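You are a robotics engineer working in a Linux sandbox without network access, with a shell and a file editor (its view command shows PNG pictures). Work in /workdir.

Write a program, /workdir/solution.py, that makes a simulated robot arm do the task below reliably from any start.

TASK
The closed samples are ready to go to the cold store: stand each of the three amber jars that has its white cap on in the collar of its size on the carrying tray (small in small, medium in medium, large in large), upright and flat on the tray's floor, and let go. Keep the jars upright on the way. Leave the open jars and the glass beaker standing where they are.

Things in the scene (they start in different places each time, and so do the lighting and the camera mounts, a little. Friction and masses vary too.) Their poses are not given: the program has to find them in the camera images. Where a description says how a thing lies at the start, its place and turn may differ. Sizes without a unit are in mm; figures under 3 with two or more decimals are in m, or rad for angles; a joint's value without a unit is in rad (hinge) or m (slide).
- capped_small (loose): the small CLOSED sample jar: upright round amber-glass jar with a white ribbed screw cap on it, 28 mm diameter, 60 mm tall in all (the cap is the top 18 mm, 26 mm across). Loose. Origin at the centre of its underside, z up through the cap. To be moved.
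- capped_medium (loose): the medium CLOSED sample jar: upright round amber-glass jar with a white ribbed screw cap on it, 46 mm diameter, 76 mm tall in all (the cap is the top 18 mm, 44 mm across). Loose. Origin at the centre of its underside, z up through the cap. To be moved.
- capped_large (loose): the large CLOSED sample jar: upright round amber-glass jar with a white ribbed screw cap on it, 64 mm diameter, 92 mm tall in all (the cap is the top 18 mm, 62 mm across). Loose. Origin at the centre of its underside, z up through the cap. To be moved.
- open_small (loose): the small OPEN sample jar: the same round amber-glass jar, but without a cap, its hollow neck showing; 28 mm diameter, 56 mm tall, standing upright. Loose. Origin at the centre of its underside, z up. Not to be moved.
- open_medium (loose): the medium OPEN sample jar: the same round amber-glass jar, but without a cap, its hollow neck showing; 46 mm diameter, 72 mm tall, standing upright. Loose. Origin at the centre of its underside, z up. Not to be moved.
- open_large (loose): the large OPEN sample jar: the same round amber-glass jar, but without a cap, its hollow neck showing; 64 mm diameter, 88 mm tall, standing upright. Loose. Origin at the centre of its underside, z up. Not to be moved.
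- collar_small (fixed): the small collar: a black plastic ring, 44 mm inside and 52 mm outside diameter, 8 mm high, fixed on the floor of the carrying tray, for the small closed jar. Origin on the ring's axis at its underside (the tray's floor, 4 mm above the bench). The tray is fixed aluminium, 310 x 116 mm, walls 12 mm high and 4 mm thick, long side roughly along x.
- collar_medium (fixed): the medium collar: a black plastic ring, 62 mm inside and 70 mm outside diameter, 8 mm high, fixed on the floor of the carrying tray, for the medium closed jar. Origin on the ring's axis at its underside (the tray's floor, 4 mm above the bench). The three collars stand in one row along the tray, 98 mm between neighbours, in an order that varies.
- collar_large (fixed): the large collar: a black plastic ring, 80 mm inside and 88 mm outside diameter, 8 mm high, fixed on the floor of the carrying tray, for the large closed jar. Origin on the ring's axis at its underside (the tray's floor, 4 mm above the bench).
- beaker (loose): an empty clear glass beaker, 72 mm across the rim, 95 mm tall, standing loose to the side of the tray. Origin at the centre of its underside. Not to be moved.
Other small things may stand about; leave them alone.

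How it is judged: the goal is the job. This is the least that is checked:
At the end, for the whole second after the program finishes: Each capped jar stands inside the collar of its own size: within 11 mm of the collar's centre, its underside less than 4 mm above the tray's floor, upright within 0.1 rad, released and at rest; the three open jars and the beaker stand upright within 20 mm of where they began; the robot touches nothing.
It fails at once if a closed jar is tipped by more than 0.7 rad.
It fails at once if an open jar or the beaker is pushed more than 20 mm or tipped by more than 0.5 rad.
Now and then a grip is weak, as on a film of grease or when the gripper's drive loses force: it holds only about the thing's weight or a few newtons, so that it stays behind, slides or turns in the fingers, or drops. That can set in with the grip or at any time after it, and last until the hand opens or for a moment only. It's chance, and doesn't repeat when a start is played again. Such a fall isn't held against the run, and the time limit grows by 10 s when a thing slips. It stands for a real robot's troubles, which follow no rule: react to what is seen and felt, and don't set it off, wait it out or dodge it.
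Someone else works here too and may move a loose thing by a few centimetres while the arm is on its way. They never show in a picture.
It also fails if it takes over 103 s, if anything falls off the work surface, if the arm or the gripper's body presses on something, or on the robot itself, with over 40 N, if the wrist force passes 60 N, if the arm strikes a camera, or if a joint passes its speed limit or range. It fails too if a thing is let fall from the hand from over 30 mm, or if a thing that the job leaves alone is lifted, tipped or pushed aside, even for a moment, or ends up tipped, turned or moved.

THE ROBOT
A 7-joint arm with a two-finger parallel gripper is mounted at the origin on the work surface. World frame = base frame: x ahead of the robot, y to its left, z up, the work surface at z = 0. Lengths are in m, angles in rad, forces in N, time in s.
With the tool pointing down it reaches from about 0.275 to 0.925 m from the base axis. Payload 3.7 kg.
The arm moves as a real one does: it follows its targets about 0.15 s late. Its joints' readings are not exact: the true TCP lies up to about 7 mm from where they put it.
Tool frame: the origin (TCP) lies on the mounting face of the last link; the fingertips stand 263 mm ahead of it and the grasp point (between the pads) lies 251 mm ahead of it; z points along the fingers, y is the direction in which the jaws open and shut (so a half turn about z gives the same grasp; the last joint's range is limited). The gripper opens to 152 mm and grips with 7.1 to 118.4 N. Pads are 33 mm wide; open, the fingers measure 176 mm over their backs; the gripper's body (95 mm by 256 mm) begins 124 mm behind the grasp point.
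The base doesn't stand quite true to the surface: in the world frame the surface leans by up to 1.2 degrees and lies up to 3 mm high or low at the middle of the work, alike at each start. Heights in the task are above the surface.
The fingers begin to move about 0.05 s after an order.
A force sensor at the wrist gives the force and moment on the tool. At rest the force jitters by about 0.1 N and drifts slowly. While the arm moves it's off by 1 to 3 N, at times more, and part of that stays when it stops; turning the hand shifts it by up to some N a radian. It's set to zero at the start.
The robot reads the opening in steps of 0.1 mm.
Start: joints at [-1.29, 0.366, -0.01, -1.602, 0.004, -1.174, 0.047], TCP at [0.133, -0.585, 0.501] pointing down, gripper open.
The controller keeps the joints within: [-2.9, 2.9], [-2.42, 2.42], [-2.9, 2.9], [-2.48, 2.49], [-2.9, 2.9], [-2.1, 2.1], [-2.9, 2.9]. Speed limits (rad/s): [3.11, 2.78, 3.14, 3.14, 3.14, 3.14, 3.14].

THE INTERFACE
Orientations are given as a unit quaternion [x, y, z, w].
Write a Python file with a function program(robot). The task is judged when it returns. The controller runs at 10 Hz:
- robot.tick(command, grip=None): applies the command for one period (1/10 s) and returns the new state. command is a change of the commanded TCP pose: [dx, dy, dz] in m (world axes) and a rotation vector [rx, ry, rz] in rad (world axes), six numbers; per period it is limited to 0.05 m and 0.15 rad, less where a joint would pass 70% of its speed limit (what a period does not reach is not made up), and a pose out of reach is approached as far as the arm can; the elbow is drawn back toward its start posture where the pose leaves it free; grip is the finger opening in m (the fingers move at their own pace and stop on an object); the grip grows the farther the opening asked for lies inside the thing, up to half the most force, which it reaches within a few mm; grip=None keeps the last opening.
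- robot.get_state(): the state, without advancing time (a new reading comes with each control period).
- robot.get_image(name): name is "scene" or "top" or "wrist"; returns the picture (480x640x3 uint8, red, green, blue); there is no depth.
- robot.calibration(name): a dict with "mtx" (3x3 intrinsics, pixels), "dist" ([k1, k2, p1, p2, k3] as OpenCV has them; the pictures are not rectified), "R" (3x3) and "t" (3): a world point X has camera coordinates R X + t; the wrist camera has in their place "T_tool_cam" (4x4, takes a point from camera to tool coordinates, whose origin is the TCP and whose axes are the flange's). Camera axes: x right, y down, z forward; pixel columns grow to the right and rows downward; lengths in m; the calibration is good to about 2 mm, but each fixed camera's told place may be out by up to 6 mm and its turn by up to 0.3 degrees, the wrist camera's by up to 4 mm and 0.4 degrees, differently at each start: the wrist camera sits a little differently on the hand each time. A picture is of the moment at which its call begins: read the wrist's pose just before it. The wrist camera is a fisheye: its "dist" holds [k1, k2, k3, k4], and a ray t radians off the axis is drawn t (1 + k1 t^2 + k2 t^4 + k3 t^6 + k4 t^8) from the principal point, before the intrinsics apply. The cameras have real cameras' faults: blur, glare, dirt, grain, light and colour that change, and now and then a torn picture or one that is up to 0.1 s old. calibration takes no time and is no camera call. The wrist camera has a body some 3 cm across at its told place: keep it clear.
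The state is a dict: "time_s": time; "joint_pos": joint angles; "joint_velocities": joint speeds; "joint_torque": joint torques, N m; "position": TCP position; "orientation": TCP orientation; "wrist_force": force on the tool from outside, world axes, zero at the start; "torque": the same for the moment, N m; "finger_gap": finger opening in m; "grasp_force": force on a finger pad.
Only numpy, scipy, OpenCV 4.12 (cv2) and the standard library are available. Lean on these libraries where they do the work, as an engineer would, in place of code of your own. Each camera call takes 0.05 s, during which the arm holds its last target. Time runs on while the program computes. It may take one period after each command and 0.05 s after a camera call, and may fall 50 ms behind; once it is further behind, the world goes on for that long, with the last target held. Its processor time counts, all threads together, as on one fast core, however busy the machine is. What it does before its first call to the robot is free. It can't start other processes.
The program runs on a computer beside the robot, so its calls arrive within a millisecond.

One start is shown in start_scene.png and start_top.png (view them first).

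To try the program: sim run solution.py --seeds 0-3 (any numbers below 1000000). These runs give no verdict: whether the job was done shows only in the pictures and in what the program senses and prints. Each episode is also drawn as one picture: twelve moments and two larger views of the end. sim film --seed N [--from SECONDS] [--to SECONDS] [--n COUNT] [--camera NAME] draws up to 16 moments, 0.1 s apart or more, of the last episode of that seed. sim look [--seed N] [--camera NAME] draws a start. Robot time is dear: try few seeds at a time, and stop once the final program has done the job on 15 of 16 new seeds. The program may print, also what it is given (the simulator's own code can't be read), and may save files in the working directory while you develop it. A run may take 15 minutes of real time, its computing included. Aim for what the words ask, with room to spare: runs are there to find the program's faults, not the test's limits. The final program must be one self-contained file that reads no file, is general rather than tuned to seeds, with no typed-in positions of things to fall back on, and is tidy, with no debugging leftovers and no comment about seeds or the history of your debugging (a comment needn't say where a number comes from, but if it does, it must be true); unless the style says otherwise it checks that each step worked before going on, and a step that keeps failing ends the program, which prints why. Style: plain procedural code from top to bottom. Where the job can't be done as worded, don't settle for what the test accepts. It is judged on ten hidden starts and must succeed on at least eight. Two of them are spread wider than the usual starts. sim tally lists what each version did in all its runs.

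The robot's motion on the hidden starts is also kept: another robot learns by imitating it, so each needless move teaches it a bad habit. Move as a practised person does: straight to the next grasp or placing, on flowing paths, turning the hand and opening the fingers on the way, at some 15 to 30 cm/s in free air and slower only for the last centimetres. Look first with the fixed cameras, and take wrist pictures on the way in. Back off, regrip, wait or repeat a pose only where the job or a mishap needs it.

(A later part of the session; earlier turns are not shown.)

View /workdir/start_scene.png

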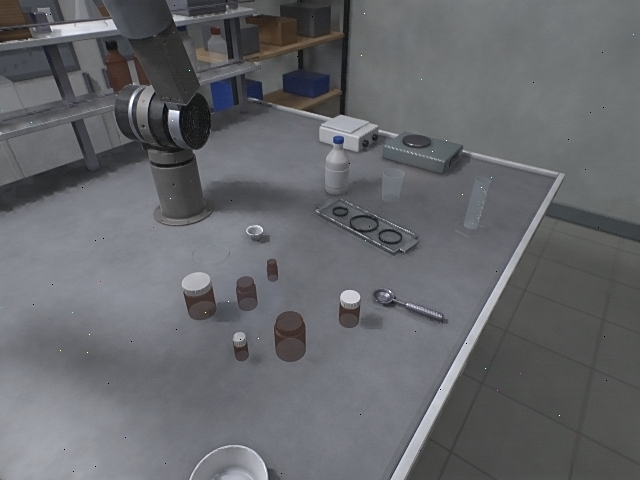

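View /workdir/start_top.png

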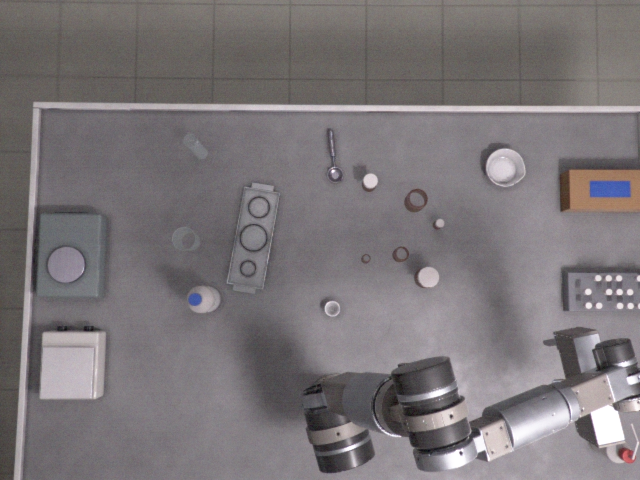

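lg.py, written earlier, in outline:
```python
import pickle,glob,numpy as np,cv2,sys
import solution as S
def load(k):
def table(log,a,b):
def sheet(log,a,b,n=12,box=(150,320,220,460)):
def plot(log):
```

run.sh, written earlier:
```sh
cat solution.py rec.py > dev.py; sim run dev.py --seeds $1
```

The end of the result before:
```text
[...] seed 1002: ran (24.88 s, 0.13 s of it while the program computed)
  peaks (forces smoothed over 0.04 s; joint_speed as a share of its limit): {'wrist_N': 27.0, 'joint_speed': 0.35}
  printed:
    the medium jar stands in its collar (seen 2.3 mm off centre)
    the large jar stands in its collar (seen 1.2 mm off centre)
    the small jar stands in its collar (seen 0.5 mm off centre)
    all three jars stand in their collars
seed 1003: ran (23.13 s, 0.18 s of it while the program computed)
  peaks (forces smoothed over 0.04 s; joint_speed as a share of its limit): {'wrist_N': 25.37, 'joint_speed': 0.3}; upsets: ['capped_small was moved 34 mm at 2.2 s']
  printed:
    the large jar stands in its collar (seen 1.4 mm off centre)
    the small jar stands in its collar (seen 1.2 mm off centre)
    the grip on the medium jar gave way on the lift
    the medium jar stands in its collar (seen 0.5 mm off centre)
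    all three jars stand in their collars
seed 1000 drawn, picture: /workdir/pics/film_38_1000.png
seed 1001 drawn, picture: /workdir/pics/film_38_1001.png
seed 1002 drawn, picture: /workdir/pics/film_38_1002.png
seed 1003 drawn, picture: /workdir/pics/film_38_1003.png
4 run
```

```bash
cd /workdir; sed -n 290,560p solution.py; cat > ends.py <<'E'
import cv2,numpy as np,glob,sys
ims=[]
for s in sys.argv[1:]:
    f=max(glob.glob('pics/film_*_%s.png'%s),key=lambda f:int(f.split('_')[1]));im=cv2.imread(f)
    a=cv2.resize(im[850:950,200:400],(400,200),interpolation=cv2.INTER_CUBIC)
    b=cv2.resize(im[50:200,50:250],(267,200));c=cv2.resize(im[500:650,950:1150],(267,200))
    cv2.putText(a,s,(3,15),0,.5,(0,255,255));ims.append(np.hstack([b,c,a]))
cv2.imwrite('m.png',np.vstack([np.hstack(ims[i:i+2]) for i in range(0,len(ims),2)]))
E
python3 ends.py 1000 1001 1002 1003
```

View /workdir/m.png

```text


def in_sight(view, points):
    """Whether points are clear of the gripper's body and fingers, seen from the wrist camera."""
    eye, points = ((p - view.tool[:3, 3]) @ view.tool[:3, :3] for p in (view.eye, np.asarray(points)))
    slope = (points - eye) / (points[..., 2:] - eye[2])
    at_tips = eye + slope * (TIP - eye[2])
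    behind_fingers = (at_tips[..., 0] < FINGER_HALF_WIDTH) & (abs(at_tips[..., 1]) < view.gap / 2 + 0.04)
    return (slope[..., 0] > BODY_EDGE) & ~behind_fingers


def compass(count):
    angles = np.linspace(0, 2 * np.pi, count, endpoint=False)
    return np.column_stack([np.cos(angles), np.sin(angles), np.zeros(count)])


def outline_contrast(view, size, bases):
    """How well a capped jar standing at each of the given places explains the wrist picture.

    It adds up the contrast across the cap's top edge and across the near halves of the two edges
    of the amber glass, which stay clear when the cap is seen against the bright tray.
    """
    glass = view.amber - 0.25 * view.light
    around = compass(32)
    near = around[around @ (view.eye - bases.mean(axis=0)) > 0]
    cap, total = RADIUS[size] - CAP_INSET, 0.0
    for channel, sign, spokes, radius, level in ((view.light, 0.6, around, cap, HEIGHT[size]),
                                                 (glass, -1.0, near, cap, HEIGHT[size] - CAP_DEPTH),
                                                 (glass, 1.0, near, RADIUS[size], 0.0)):
        inside, outside = (sample(view, channel, bases[:, None] + spokes * (radius + side) + [0, 0, level])
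                           for side in (-0.0011, 0.0011))
        step = sign * (inside - outside)
        if channel is view.light:  # a shaded cap may be darker than what lies behind it
            step = np.maximum(step, -0.4 * step)
        total = total + np.sqrt(np.clip(step, 0, 0.5) + 0.01).mean(axis=1) - 0.1
    return total


def summit(values, places):
    """The place of the highest value, refined between samples by those nearly as high."""
    close = np.linalg.norm((places - places[values.argmax()]).reshape(len(values), -1), axis=1) < 0.005
    weights = (np.clip(values - 0.88 * values.max(), 0, None) + 1e-12) * close
    return weights @ places / weights.sum()


def fit_jar(view, size, guess, level, reach=0.006, cell=0.001):
    """The exact place of a capped jar near a guess, and how clear its outline is."""
    grid = make_grid(guess, reach, cell)
    bases = np.stack(np.meshgrid(grid.xs, grid.ys, level), axis=-1).reshape(-1, 3)
    contrast = outline_contrast(view, size, bases)
    return summit(contrast, bases[:, :2]), float(contrast.max())


def spot_jar(view, world, jar, reach):
    """A jar's rough place within reach of where it was last seen, or None."""
    grid = make_grid(jar.xy, reach + RADIUS[jar.size] + 0.008, 0.002 if reach < 0.1 else 0.003)
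    score, least = jar_score(view, grid, jar.size, jar.capped), JAR_SPOTTED
    if view.lens is not cv2.fisheye:  # from the side an empty collar looks like a cap, but has no glass
        score, least = score + 0.4 * amber_tint(view, grid), JAR_FOUND
    distance = distance_map(grid, jar.xy)
    score = np.where(distance < reach, score - 0.08 * distance / reach, 0)
    for other in world.jars:
        if other is not jar:
            score[distance_map(grid, other.xy) < 0.022] = 0
    best, xy = peaks(score, grid)[0]
    return xy if best > least else None


def glass_tint(view, size, base):
    """How much more amber the near side of a jar at this place is than its cap and the ground before it."""
    around, toward = compass(32), (view.eye - base) * [1, 1, 0]
    near = around[around @ toward >= 0.75 * np.linalg.norm(toward)]

    def tint(radius, level):
        return np.median(sample(view, view.amber, base + near * radius + [0, 0, level]))

    side = max(tint(RADIUS[size], share * HEIGHT[size]) for share in (0.1, 0.25, 0.4))
    return side - max(tint(RADIUS[size] / 2, HEIGHT[size]), tint(RADIUS[size] + 0.007, 0.0))


def sight_jar(view, world, jar, vouched=False):
    """The exact place of a capped jar on the bench or the tray, or None if it is not seen.

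    A plain white cap is enough. In shadow, in glare or against the tray, the glass has to show,
    unless another sense has vouched for the place: then a faint outline there will do.
    """
    level = ground(world, jar.xy)
    spotted = spot_jar(view, world, jar, 0.075)
    guesses = [fit_jar(view, jar.size, jar.xy, level, 0.026, 0.002)[0]] + ([] if spotted is None else [spotted])
    xy, contrast = max((fit_jar(view, jar.size, guess, level) for guess in guesses), key=lambda fit: fit[1])
    if spotted is not None and np.linalg.norm(xy - spotted) < 0.004:
        return xy
    if vouched and contrast > FAINT_OUTLINE and np.linalg.norm(xy - jar.xy) < 0.014:
        return xy
    return xy if contrast > CLEAR_OUTLINE and glass_tint(view, jar.size, np.append(xy, level)) > CLEAR_TINT else None


def on_tray(world, xy):
    return any(np.linalg.norm(xy - collar) < 0.055 for collar in world.collars.values())


def ground(world, xy):
    """The height of what a jar at this place stands on."""
    return TRAY_FLOOR if on_tray(world, xy) else 0.0


def held_base(tool, hold, slide=0.0):
    """Where the underside of the held jar is, for a pose of the tool and a slide in the fingers."""
    return tool[:3, 3] + tool[:3, :3] @ hold.base + np.multiply.outer(slide, tool[:3, 2])


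def sight_slide(view, size, hold):
    """How far down the fingers the held jar is seen, or None if it is not clear."""
    slides = np.arange(-0.008, HEIGHT[size] - TIP_HEIGHT[size], 0.001)
    contrast = outline_contrast(view, size, held_base(view.tool, hold, slides))
    return summit(contrast, slides) if contrast.max() > CLEAR_OUTLINE else None


def sight_tray(view, world):
    """Fit the row of collars to a wrist picture: their places and the tray's rise, or None."""
    centres, level = np.array([world.collars[size] for size in SIZES]), COLLAR_LEVEL + world.tray_rise
    spokes = np.tile(compass(48), (3, 1))
    radii = np.repeat([COLLAR_RADIUS[size] for size in SIZES], 48)

    def rings():
        return np.repeat(np.column_stack([centres, [level] * 3]), 48, axis=0) + radii[:, None] * spokes

    def darkness(points, directions):
        inner, middle, outer = (sample(view, view.light, points + side * directions) for side in (-0.005, 0, 0.005))
        return np.clip(np.minimum(inner, outer) - middle, 0, 0.6)

    seen = in_sight(view, rings())
    if seen.sum() < 45:
        return None
    steps = np.arange(-8, 9) * 0.0025
    shifts = np.array([(dx, dy, 0) for dx in steps for dy in steps])
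    some = np.flatnonzero(seen)[::3]
    dark = np.sqrt(darkness(rings()[some] + shifts[:, None], spokes[some])).mean(axis=1)
    centres = centres + shifts[dark.argmax(), :2]

    offsets = np.arange(-9, 10) * 0.0005
    for _ in range(2):
        points, middle = rings(), np.append(centres.mean(axis=0), level)
        dark = darkness(points[:, None] + offsets[:, None] * spokes[:, None], spokes[:, None])
        used = seen & (dark.max(axis=1) > 0.08)
        if used.sum() < 30:
            return None
        errors = dark[used] ** 2 @ offsets / (dark[used] ** 2).sum(axis=1)
        lever, out = (points - middle)[used], spokes[used]
        model = np.column_stack([out[:, :2], (out * lever).sum(axis=1), np.cross(lever, out)[:, 2]])
        model = np.vstack([model, [[0, 0, 0.05, 0], [0, 0, 0, 0.05]]])  # scale and turn are nearly known
        errors = np.append(errors, [0, 0]) * 1000
        fit = least_squares(lambda x: model @ x - errors, np.zeros(4), lambda x: model, loss="cauchy", f_scale=0.6)
        dx, dy, scale, turn = fit.x / 1000
        moved = view.eye + (middle + [dx, dy, 0] - view.eye) / (1 + scale)
        centres, level = moved[:2] + (centres - middle[:2]) @ turn_matrix(turn).T, moved[2]
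    agreeing = np.sum(abs(fit.fun) < 1.0)
    return np.append(centres, level - COLLAR_LEVEL) if agreeing > max(30, 0.5 * seen.sum()) else None


def agreed(sightings, expected=None):
    """The newest sighting if it is borne out, by those just before it or by what was expected.

    A single sighting may be wrong: its picture may be torn or old.
    """
    newest = sightings[-1]
    if newest is None:
        return None
    same = [s for s in sightings[-3:] if s is not None and np.abs(s - newest).max() < 0.004]
    as_expected = expected is not None and np.abs(newest - expected).max() < 0.012
    return np.mean(same, axis=0) if len(same) > 1 or as_expected else None


# ---------------------------------------------------------------- planning

def turn_matrix(yaw):
    return np.array([[np.cos(yaw), -np.sin(yaw)], [np.sin(yaw), np.cos(yaw)]])


def crowding(world, jar, xy, yaws, play, elbow_room):
    """For each yaw, the cost of the fingers and the body coming close to other things at a place."""
    def box_distance(points, centre, half):
        local = np.array([(points - xy) @ turn_matrix(yaw) for yaw in yaws])
        return np.linalg.norm(np.maximum(np.abs(np.abs(local) - centre) - half, 0), axis=-1)

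    others = [other for other in world.jars if other is not jar]
    finger = (0, RADIUS[jar.size] + play + FINGER_THICKNESS / 2), (FINGER_HALF_WIDTH, FINGER_THICKNESS / 2)
    room = box_distance(np.array([other.xy for other in others]), *finger) - [RADIUS[other.size] for other in others]
    cost = (np.clip(1 - room / elbow_room, 0, None) ** 2).sum(axis=1) * 8
    for points, box, margin in ((world.low, finger, 0.012), (world.tall, (0, BODY_HALF), 0.03)):
        points = points[np.linalg.norm(points - xy, axis=1) < np.linalg.norm(np.add(*box)) + margin]
        cost += (np.clip(1 - box_distance(points, *box) / margin, 0, None) ** 2).max(axis=1, initial=0) * 3
    return cost + 100 * (abs(yaws - np.arctan2(xy[1], xy[0])) > MAX_TWIST)


def placing_cost(world, jar):
    """Jaws along the row keep the gripper's body over the tray and all the collars in view."""
    row = world.collars["large"] - world.collars["small"]
    askew = np.cos(YAWS - np.arctan2(row[1], row[0])) ** 2
    return crowding(world, jar, world.collars[jar.size], YAWS, RELEASE_PLAY, 0.016) + 1.2 * askew ** 2


def placing_yaw(world, jar, yaw):
    return YAWS[np.argmin(placing_cost(world, jar) + 0.7 * abs(YAWS - yaw))]


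def picking_yaw(world, jar, yaw):
    """The yaw with room for the fingers that needs the least turning, to the jar and on to the tray."""
    onward = (placing_cost(world, jar) + 0.5 * abs(YAWS[:, None] - YAWS)).min(axis=1)
    return YAWS[np.argmin(crowding(world, jar, jar.xy, YAWS, PICK_PLAY, 0.022) + 0.7 * abs(YAWS - yaw) + onward)]


def skyline(world, start, end, carried=None):
    """The height of the tallest thing near the straight way between two places."""
    def distance(points):
        way = end - start
        share = np.clip((points - start) @ way / (way @ way + 1e-9), 0, 1)
        return np.linalg.norm(points - start - np.multiply.outer(share, way), axis=-1)

    heights = [HEIGHT[jar.size] for jar in world.jars
               if jar is not carried and distance(jar.xy) < RADIUS[jar.size] + 0.09]
    ahead = world.tall[np.linalg.norm(world.tall - end, axis=1) > 0.085]
    if np.any(distance(ahead) < 0.07):
        heights.append(TALL_CLUTTER)
    return max(heights + [LOW_CLUTTER])


# ---------------------------------------------------------------- moving

def fingertips(state):
    return tool_pose(state)[:3] @ [0, 0, TIP, 1]


def take_arm(robot):
    """The commanded motion, starting from where the arm stands."""
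    state = robot.get_state()
    tool = tool_pose(state)
    return SimpleNamespace(state=state, place=fingertips(state), yaw=np.arctan2(tool[1, 0], tool[0, 0]),
                           velocity=np.zeros(3), spin=0.0, step=PERIOD, forces=[state["wrist_force"]],
                           position=np.array(state["position"]), rotation=Rotation.from_quat(state["orientation"]),
                           jaw_middle=0.0)


def drive(robot, arm, velocity=(0, 0, 0), spin=0.0, grip=None):
    """One control period toward a velocity of the hand, within the limits on acceleration."""
    change = velocity - arm.velocity
    arm.velocity = arm.velocity + change * min(1.0, ACCEL * arm.step / (np.linalg.norm(change) + 1e-9))
    (x, y, _), (vx, vy, _) = arm.place, arm.velocity
    swing, most = (x * vy - y * vx) / (x * x + y * y), MAX_TWIST_STEP / arm.step
    spin = np.clip(spin, swing - most, swing + most)
    arm.spin += np.clip(spin - arm.spin, -TURN_ACCEL * arm.step, TURN_ACCEL * arm.step)
    arm.place = arm.place + arm.velocity * arm.step
    arm.yaw += arm.spin * arm.step
    shift = BENCH[:3] @ np.append(arm.place + [0, 0, TIP], 1) - arm.position
    shift *= min(1.0, MAX_SHIFT / (np.linalg.norm(shift) + 1e-9))
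    rotation = Rotation.from_matrix(BENCH[:3, :3]) * Rotation.from_euler("xz", [np.pi, arm.yaw])
    arm.state = robot.tick(np.append(shift, (rotation * arm.rotation.inv()).as_rotvec()), grip)
    arm.position, arm.rotation, arm.step = arm.position + shift, rotation, PERIOD
    arm.forces = arm.forces[-5:] + [arm.state["wrist_force"]]


def felt(arm):
    """The newest wrist force, less that of the moments before."""
    return arm.forces[-1] - np.median(arm.forces[:-1], axis=0)


def give_way(robot, arm, grip=None):
    """Stop at once where the hand is, taking back the lead that the target has on it."""
    arm.place, arm.velocity, arm.spin = fingertips(arm.state), np.zeros(3), 0.0
    drive(robot, arm, grip=grip)
```

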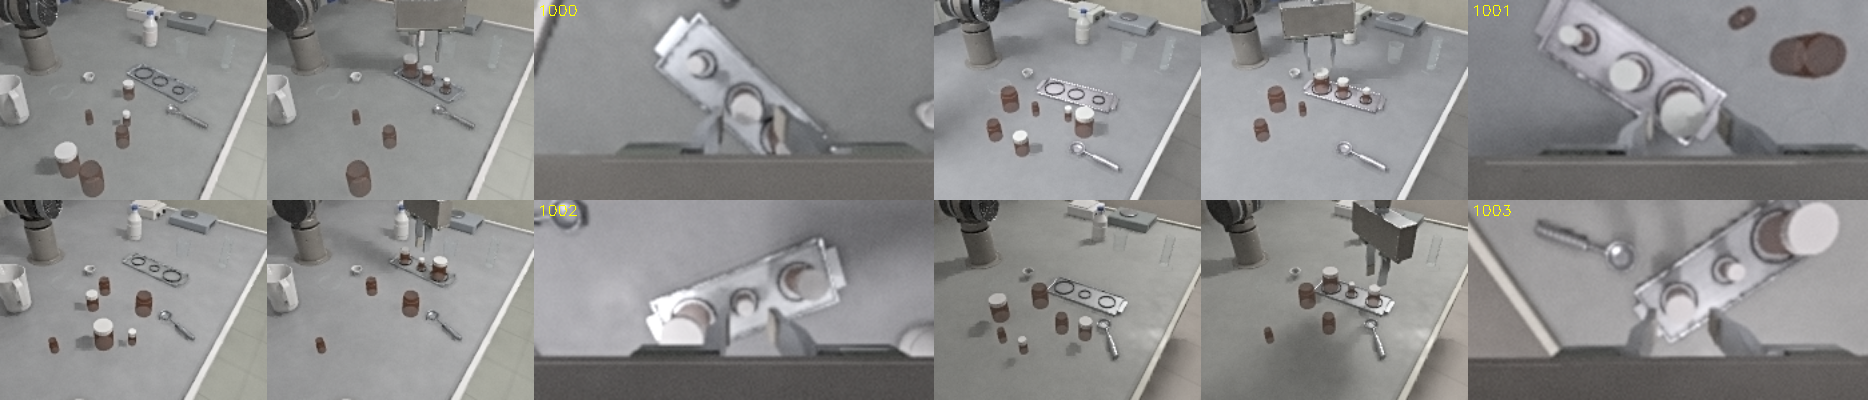

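```bash
cd /workdir; python3 - <<'E'
s=open('solution.py').read()
def sub(a,b):
    global s
    assert a in s,a
    s=s.replace(a,b)
sub("    if seen.sum() < 45:\n","    least = 45 if world.tray_seen else 21  # at worst only half of one collar shows\n    if seen.sum() < least:\n")
sub("used.sum() < 30:","used.sum() < 2 * least / 3:")
sub("agreeing > max(30, 0.5 * seen.sum())","agreeing > max(2 * least / 3, seen.sum() / 2)")
open('cand.py','w').write(s)
E
cat > t13.py <<'E'
from lg import *
import cand as C
from types import SimpleNamespace as N
orig=C.in_sight;E=[];E2=[]
for k in [0,1,2,3,4,5,6,7,8,9,10,13,14,15,16,17,19]:
    cal,log=load(k)
    class R:
        def __init__(s): s.i=0
        def calibration(s,n): return cal[n]
        def get_state(s): return s.st
        def get_image(s,n): s.i+=1; return s.im if s.i>6 else log[s.i-1][2]
    r=R();w=C.survey(r);V=[];size=None
    for l in log:
        st=l[3]
        if l[0]=='img' and l[1]=='wrist' and st['grasp_force']>40:
            z=min(S.SIZES,key=lambda z:abs(2*S.RADIUS[z]-st['finger_gap']));size=size or z
            if z==size and np.linalg.norm(S.fingertips(st)[:2]-w.collars[z])<.14: r.im=l[2];r.st=st;V.append(C.wrist_view(r,N(state=st)))
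    C.in_sight=orig;F=[C.sight_tray(v,w) for v in V];i=S.SIZES.index(size);ref=np.median([f for f in F[-4:] if f is not None],0)[2*i:2*i+2]
    f=lambda F:' '.join('-' if x is None else '%.0f'%(1000*np.linalg.norm(x[2*i:2*i+2]-ref)) for x in F)
    C.in_sight=lambda v,p:orig(v,p)&(np.arange(144)//48==i)
    print(k,size,f(F),'| own collar only:',f([C.sight_tray(v,w) for v in V]))
E
python3 t13.py
```

```text
0 small 1 1 0 0 0 0 0 0 0 | own collar only: - - - - 1 1 - - -
1 large 0 | own collar only: -
2 small 3 2 1 0 0 0 1 | own collar only: - - - - 1 - -
3 small 3 2 1 0 0 0 | own collar only: - - - - - -
4 large 3 5 1 1 1 1 1 0 0 0 0 0 0 0 0 0 0 0 0 0 0 | own collar only: - - - 2 2 2 1 - - - - - - - - - - - - - -
5 large 4 3 10 1 0 0 2 | own collar only: - - - - 1 1 3
6 large - 3 3 1 0 1 0 0 0 | own collar only: - - - - 0 1 1 - -
7 medium 4 4 2 1 0 0 0 | own collar only: - - - - - 2 -
8 small 3 5 1 0 0 0 0 0 | own collar only: - - - - - - - -
9 large 5 6 4 3 0 0 0 1 | own collar only: - - - - 0 0 0 1
10 medium - - - 0 0 1 0 0 1 | own collar only: - - - - 0 0 0 - -
13 large 4 3 1 0 0 0 0 1 | own collar only: - - - - 0 0 1 -
14 medium - 3 2 1 1 1 0 0 1 0 | own collar only: - - - - 0 1 - - - -
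15 small - 4 2 1 1 0 0 0 2 1 | own collar only: - - - - 1 1 1 - - -
16 medium 4 3 2 1 0 0 1 | own collar only: - - - - - 1 -
17 medium 5 6 5 0 1 0 0 0 | own collar only: - - - - - - - -
19 medium 7 4 2 0 0 0 0 | own collar only: - - - - - - -
```

```bash
cd /workdir; cp cand.py solution.py; sim run solution.py --seeds 2000-2007 | grep -v "drawn"; python3 ends.py $(seq 2000 2007)
```

View /workdir/m.png

```text
seed 2000: ran (27.7 s, 0.15 s of it while the program computed)
  peaks (forces smoothed over 0.04 s; joint_speed as a share of its limit): {'wrist_N': 27.95, 'joint_speed': 0.22}; upsets: ['capped_small was moved 18 mm at 1.5 s']
  printed:
    the grip on the small jar gave way on the lift
    the grip on the small jar gave way on the lift
    the small jar stands in its collar (seen 2.1 mm off centre)
    the medium jar stands in its collar (seen 0.7 mm off centre)
    the large jar stands in its collar (seen 2.0 mm off centre)
    all three jars stand in their collars
seed 2001: ran (22.93 s, 0.18 s of it while the program computed)
  peaks (forces smoothed over 0.04 s; joint_speed as a share of its limit): {'wrist_N': 28.46, 'joint_speed': 0.36}
  printed:
    the medium jar stands in its collar (seen 1.7 mm off centre)
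    the large jar stands in its collar (seen 0.8 mm off centre)
    the small jar stands in its collar (seen 0.7 mm off centre)
    all three jars stand in their collars
seed 2002: ran (24.8 s)
  peaks (forces smoothed over 0.04 s; joint_speed as a share of its limit): {'wrist_N': 25.31, 'joint_speed': 0.21}
  printed:
    the small jar stands in its collar (seen 1.8 mm off centre)
    the medium jar stands in its collar (seen 1.9 mm off centre)
    the grip on the large jar gave way on the lift
    the large jar stands in its collar (seen 0.5 mm off centre)
    all three jars stand in their collars
seed 2003: ran (27.32 s, 0.12 s of it while the program computed)
  peaks (forces smoothed over 0.04 s; joint_speed as a share of its limit): {'wrist_N': 31.67, 'joint_speed': 0.2}
  printed:
    the grip on the small jar gave way on the lift
    the small jar stands in its collar (seen 0.9 mm off centre)
    the large jar stands in its collar (seen 1.5 mm off centre)
    the medium jar stands in its collar (seen 0.7 mm off centre)
    all three jars stand in their collars
seed 2004: ran (24.95 s, 0.1 s of it while the program computed)
  peaks (forces smoothed over 0.04 s; joint_speed as a share of its limit): {'wrist_N': 17.58, 'joint_speed': 0.22}; upsets: ['capped_small was moved 35 mm at 1.4 s']
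  printed:
    the small jar stands in its collar (seen 1.1 mm off centre)
    the large jar stands in its collar (seen 0.9 mm off centre)
    the medium jar stands in its collar (seen 0.8 mm off centre)
    all three jars stand in their collars
seed 2005: ran (21.27 s, 0.07 s of it while the program computed)
  peaks (forces smoothed over 0.04 s; joint_speed as a share of its limit): {'wrist_N': 29.71, 'joint_speed': 0.42}; upsets: ['capped_small was moved 27 mm at 2.5 s']
  printed:
    the small jar stands in its collar (seen 1.9 mm off centre)
    the large jar stands in its collar (seen 0.8 mm off centre)
    the medium jar stands in its collar (seen 1.0 mm off centre)
    all three jars stand in their collars
seed 2006: ran (23.77 s, 0.12 s of it while the program computed)
  peaks (forces smoothed over 0.04 s; joint_speed as a share of its limit): {'wrist_N': 30.41, 'joint_speed': 0.19}; upsets: ['capped_small was moved 24 mm at 5.1 s']
  printed:
    the medium jar stands in its collar (seen 1.3 mm off centre)
    the large jar stands in its collar (seen 1.1 mm off centre)
    the small jar stands in its collar (seen 0.5 mm off centre)
    all three jars stand in their collars
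seed 2007: ran (23.81 s, 0.06 s of it while the program computed)
  peaks (forces smoothed over 0.04 s; joint_speed as a share of its limit): {'wrist_N': 28.57, 'joint_speed': 0.5}; upsets: ['capped_small was moved 34 mm at 1.8 s']
  printed:
    the small jar stands in its collar (seen 0.9 mm off centre)
    the large jar stands in its collar (seen 2.5 mm off centre)
    the medium jar stands in its collar (seen 0.6 mm off centre)
    all three jars stand in their collars
8 run
```

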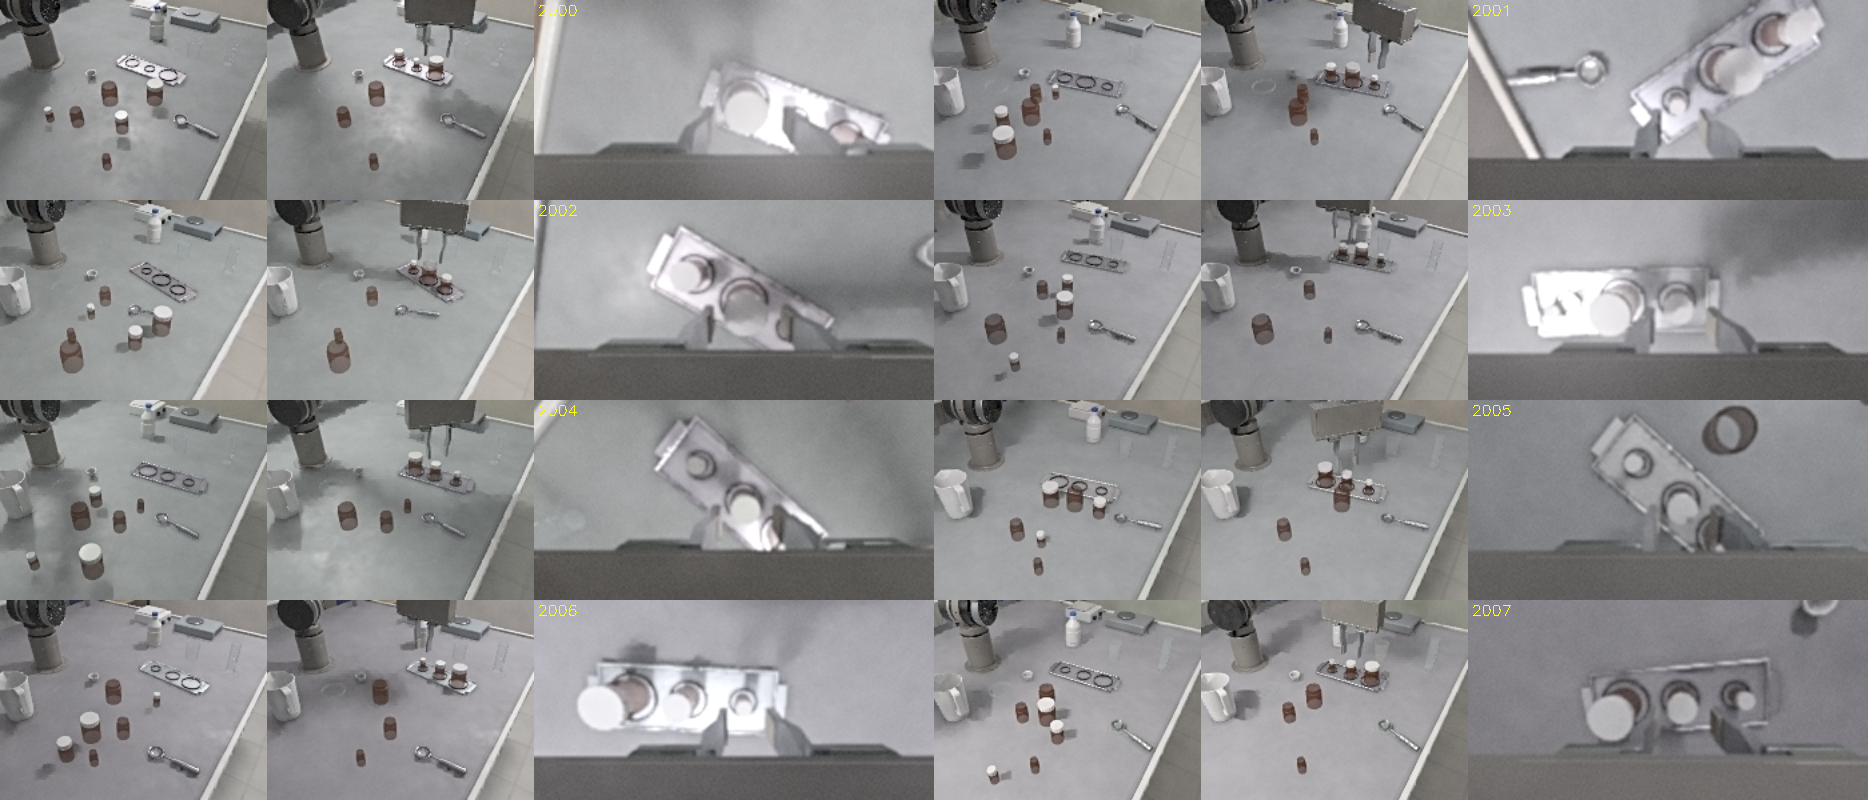

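```bash
cd /workdir; sim run solution.py --seeds 2008-2015 | grep -v "drawn"; python3 ends.py $(seq 2008 2015); sim tally
```

View /workdir/m.png

```text
seed 2008: ran (23.21 s, 0.21 s of it while the program computed)
  peaks (forces smoothed over 0.04 s; joint_speed as a share of its limit): {'wrist_N': 30.87, 'joint_speed': 0.18}
  printed:
    the medium jar stands in its collar (seen 1.3 mm off centre)
    the small jar stands in its collar (seen 0.3 mm off centre)
    the grip on the large jar gave way on the lift
    the large jar stands in its collar (seen 0.4 mm off centre)
    all three jars stand in their collars
seed 2009: ran (22.37 s, 0.07 s of it while the program computed)
  peaks (forces smoothed over 0.04 s; joint_speed as a share of its limit): {'wrist_N': 28.18, 'joint_speed': 0.35}; upsets: ['capped_small was moved 31 mm at 1.8 s']
  printed:
    the small jar stands in its collar (seen 1.5 mm off centre)
    the large jar stands in its collar (seen 1.3 mm off centre)
    the medium jar stands in its collar (seen 0.9 mm off centre)
    all three jars stand in their collars
seed 2010: ran (21.96 s, 0.06 s of it while the program computed)
  peaks (forces smoothed over 0.04 s; joint_speed as a share of its limit): {'wrist_N': 29.53, 'joint_speed': 0.22}
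  printed:
    the large jar stands in its collar (seen 1.5 mm off centre)
    the medium jar stands in its collar (seen 0.1 mm off centre)
    the small jar stands in its collar (seen 0.4 mm off centre)
    all three jars stand in their collars
seed 2011: ran (23.31 s, 0.06 s of it while the program computed)
  peaks (forces smoothed over 0.04 s; joint_speed as a share of its limit): {'wrist_N': 32.03, 'joint_speed': 0.27}; upsets: ['capped_small was moved 30 mm at 4.6 s']
  printed:
    the medium jar stands in its collar (seen 1.2 mm off centre)
    the small jar stands in its collar (seen 0.9 mm off centre)
    the large jar stands in its collar (seen 0.7 mm off centre)
    all three jars stand in their collars
seed 2012: ran (22.3 s, 0.1 s of it while the program computed)
  peaks (forces smoothed over 0.04 s; joint_speed as a share of its limit): {'wrist_N': 29.68, 'joint_speed': 0.38}
  printed:
    the large jar stands in its collar (seen 2.1 mm off centre)
    the small jar stands in its collar (seen 0.7 mm off centre)
    the medium jar stands in its collar (seen 2.3 mm off centre)
    all three jars stand in their collars
seed 2013: ran (22.43 s, 0.08 s of it while the program computed)
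  peaks (forces smoothed over 0.04 s; joint_speed as a share of its limit): {'wrist_N': 31.84, 'joint_speed': 0.21}; upsets: ['capped_small was moved 24 mm at 1.6 s']
  printed:
    the small jar stands in its collar (seen 1.2 mm off centre)
    the large jar stands in its collar (seen 1.5 mm off centre)
    the medium jar stands in its collar (seen 0.2 mm off centre)
    all three jars stand in their collars
seed 2014: ran (23.53 s, 0.08 s of it while the program computed)
  peaks (forces smoothed over 0.04 s; joint_speed as a share of its limit): {'wrist_N': 26.36, 'joint_speed': 0.28}; upsets: ['capped_small was moved 28 mm at 2.4 s']
  printed:
    the medium jar stands in its collar (seen 1.1 mm off centre)
    the small jar stands in its collar (seen 1.6 mm off centre)
    the large jar stands in its collar (seen 0.8 mm off centre)
    all three jars stand in their collars
seed 2015: ran (20.27 s, 0.12 s of it while the program computed)
  peaks (forces smoothed over 0.04 s; joint_speed as a share of its limit): {'wrist_N': 27.08, 'joint_speed': 0.18}; upsets: ['capped_small was moved 31 mm at 2.5 s']
  printed:
    the small jar stands in its collar (seen 2.8 mm off centre)
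    the large jar stands in its collar (seen 0.5 mm off centre)
    the medium jar stands in its collar (seen 1.2 mm off centre)
    all three jars stand in their collars
8 run
version 1, probe.py: 1 runs, on seeds 0; peak wrist force 0 N, highest fall 0 mm, largest shift of a thing to be left alone 0 mm
version 2, probe.py: 11 runs, on seeds 1-11; peak wrist force 0 N, highest fall 0 mm, largest shift of a thing to be left alone 0 mm
version 3, dev.py: 1 runs, on seeds 5; peak wrist force 41 N, highest fall 0 mm, largest shift of a thing to be left alone 0 mm
version 4, dev.py: 1 runs, on seeds 0; peak wrist force 34 N, highest fall 0 mm, largest shift of a thing to be left alone 0 mm
version 5, dev.py: 4 runs, on seeds 1-4; peak wrist force 48 N, highest fall 0 mm, largest shift of a thing to be left alone 0 mm
version 6, dev.py: 1 runs, on seeds 4; peak wrist force 49 N, highest fall 0 mm, largest shift of a thing to be left alone 0 mm
version 7, dev.py: 6 runs, on seeds 6-11; peak wrist force 30 N, highest fall 0 mm, largest shift of a thing to be left alone 0 mm
version 8, dev.py: 2 runs, on seeds 105,129; peak wrist force 69 N, highest fall 97 mm, largest shift of a thing to be left alone 0 mm
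version 9, dev.py: 5 runs, on seeds 105,116,126,134,137; peak wrist force 30 N, highest fall 0 mm, largest shift of a thing to be left alone 0 mm
version 10, dev.py: 2 runs, on seeds 128,132; peak wrist force 32 N, highest fall 98 mm, largest shift of a thing to be left alone 0 mm
version 11, solution.py: 4 runs, on seeds 1000-1003; peak wrist force 28 N, highest fall 0 mm, largest shift of a thing to be left alone 0 mm
version 12, solution.py as it stands: 16 runs, on seeds 2000-2015; peak wrist force 32 N, highest fall 0 mm, largest shift of a thing to be left alone 0 mm
```

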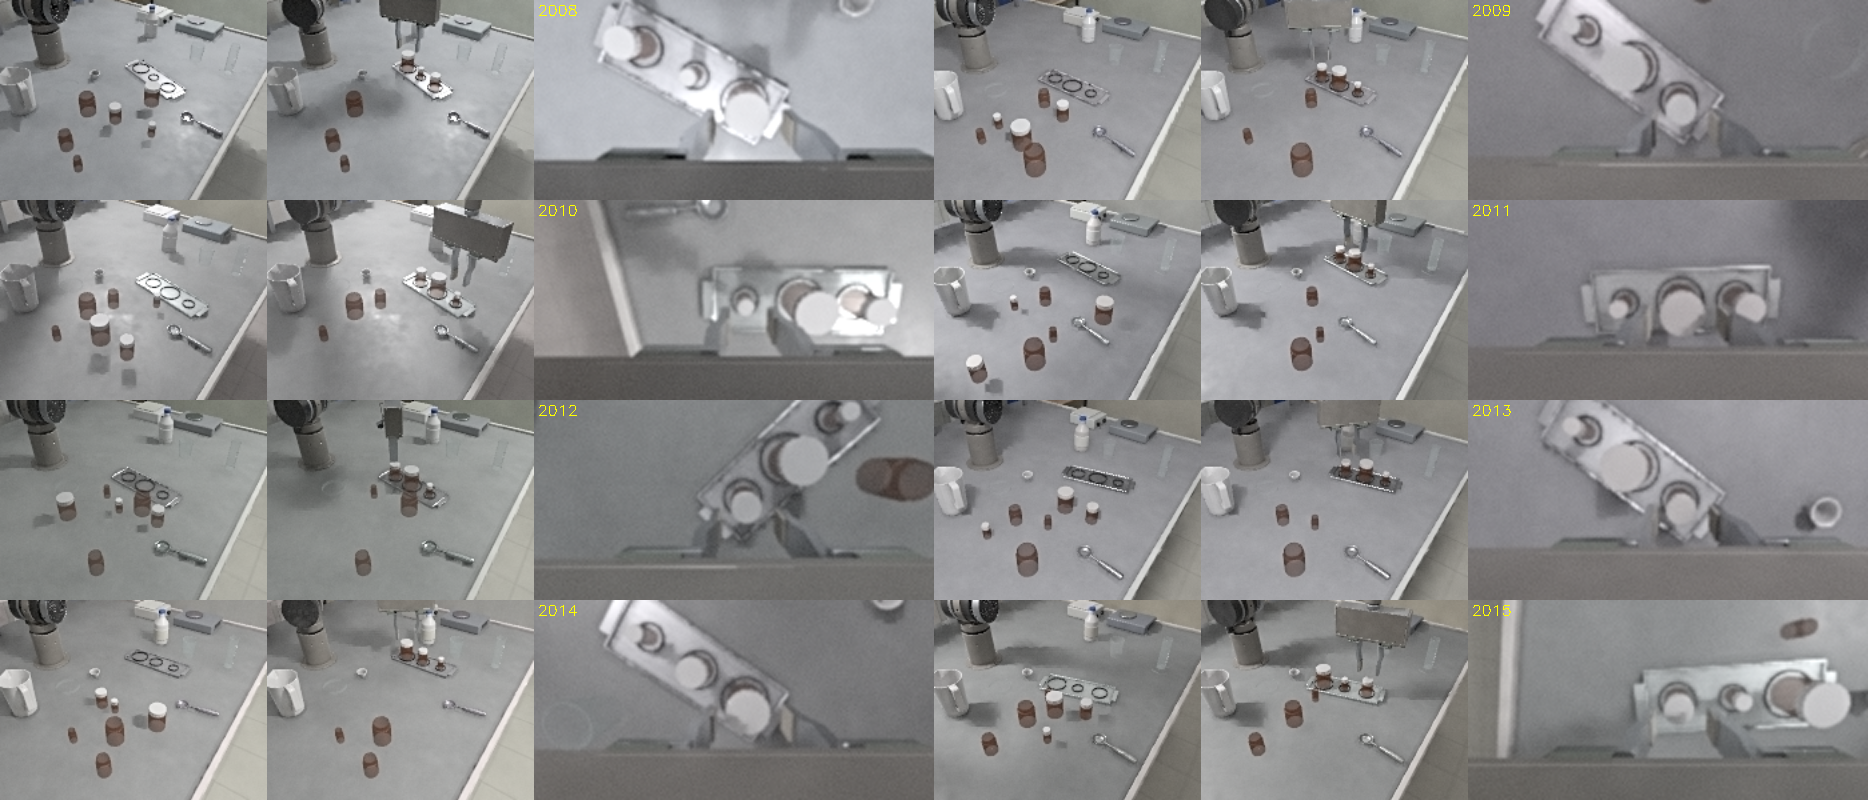

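```bash
cd /workdir; rm -rf logs d lk __pycache__ t*.py cand.py sol_dbg.py dev.py drop.py ex.py ex0.pkl rec.py recov.py replay.py lg.py vis.py probe.py ends.py run.sh p.prof m.png m2.png; grep -niE "dbg|seed|open\(|pickle" solution.py; grep -n "^import\|^from" solution.py; sim tally | tail -1; ls
```

```text
8:import itertools
9:from types import SimpleNamespace
11:import cv2
12:import numpy as np
13:from scipy.optimize import least_squares
14:from scipy.signal import fftconvolve
15:from scipy.spatial.transform import Rotation
version 12, solution.py as it stands: 16 runs, on seeds 2000-2015; peak wrist force 32 N, highest fall 0 mm, largest shift of a thing to be left alone 0 mm
pics
solution.py
start_scene.png
start_top.png
```

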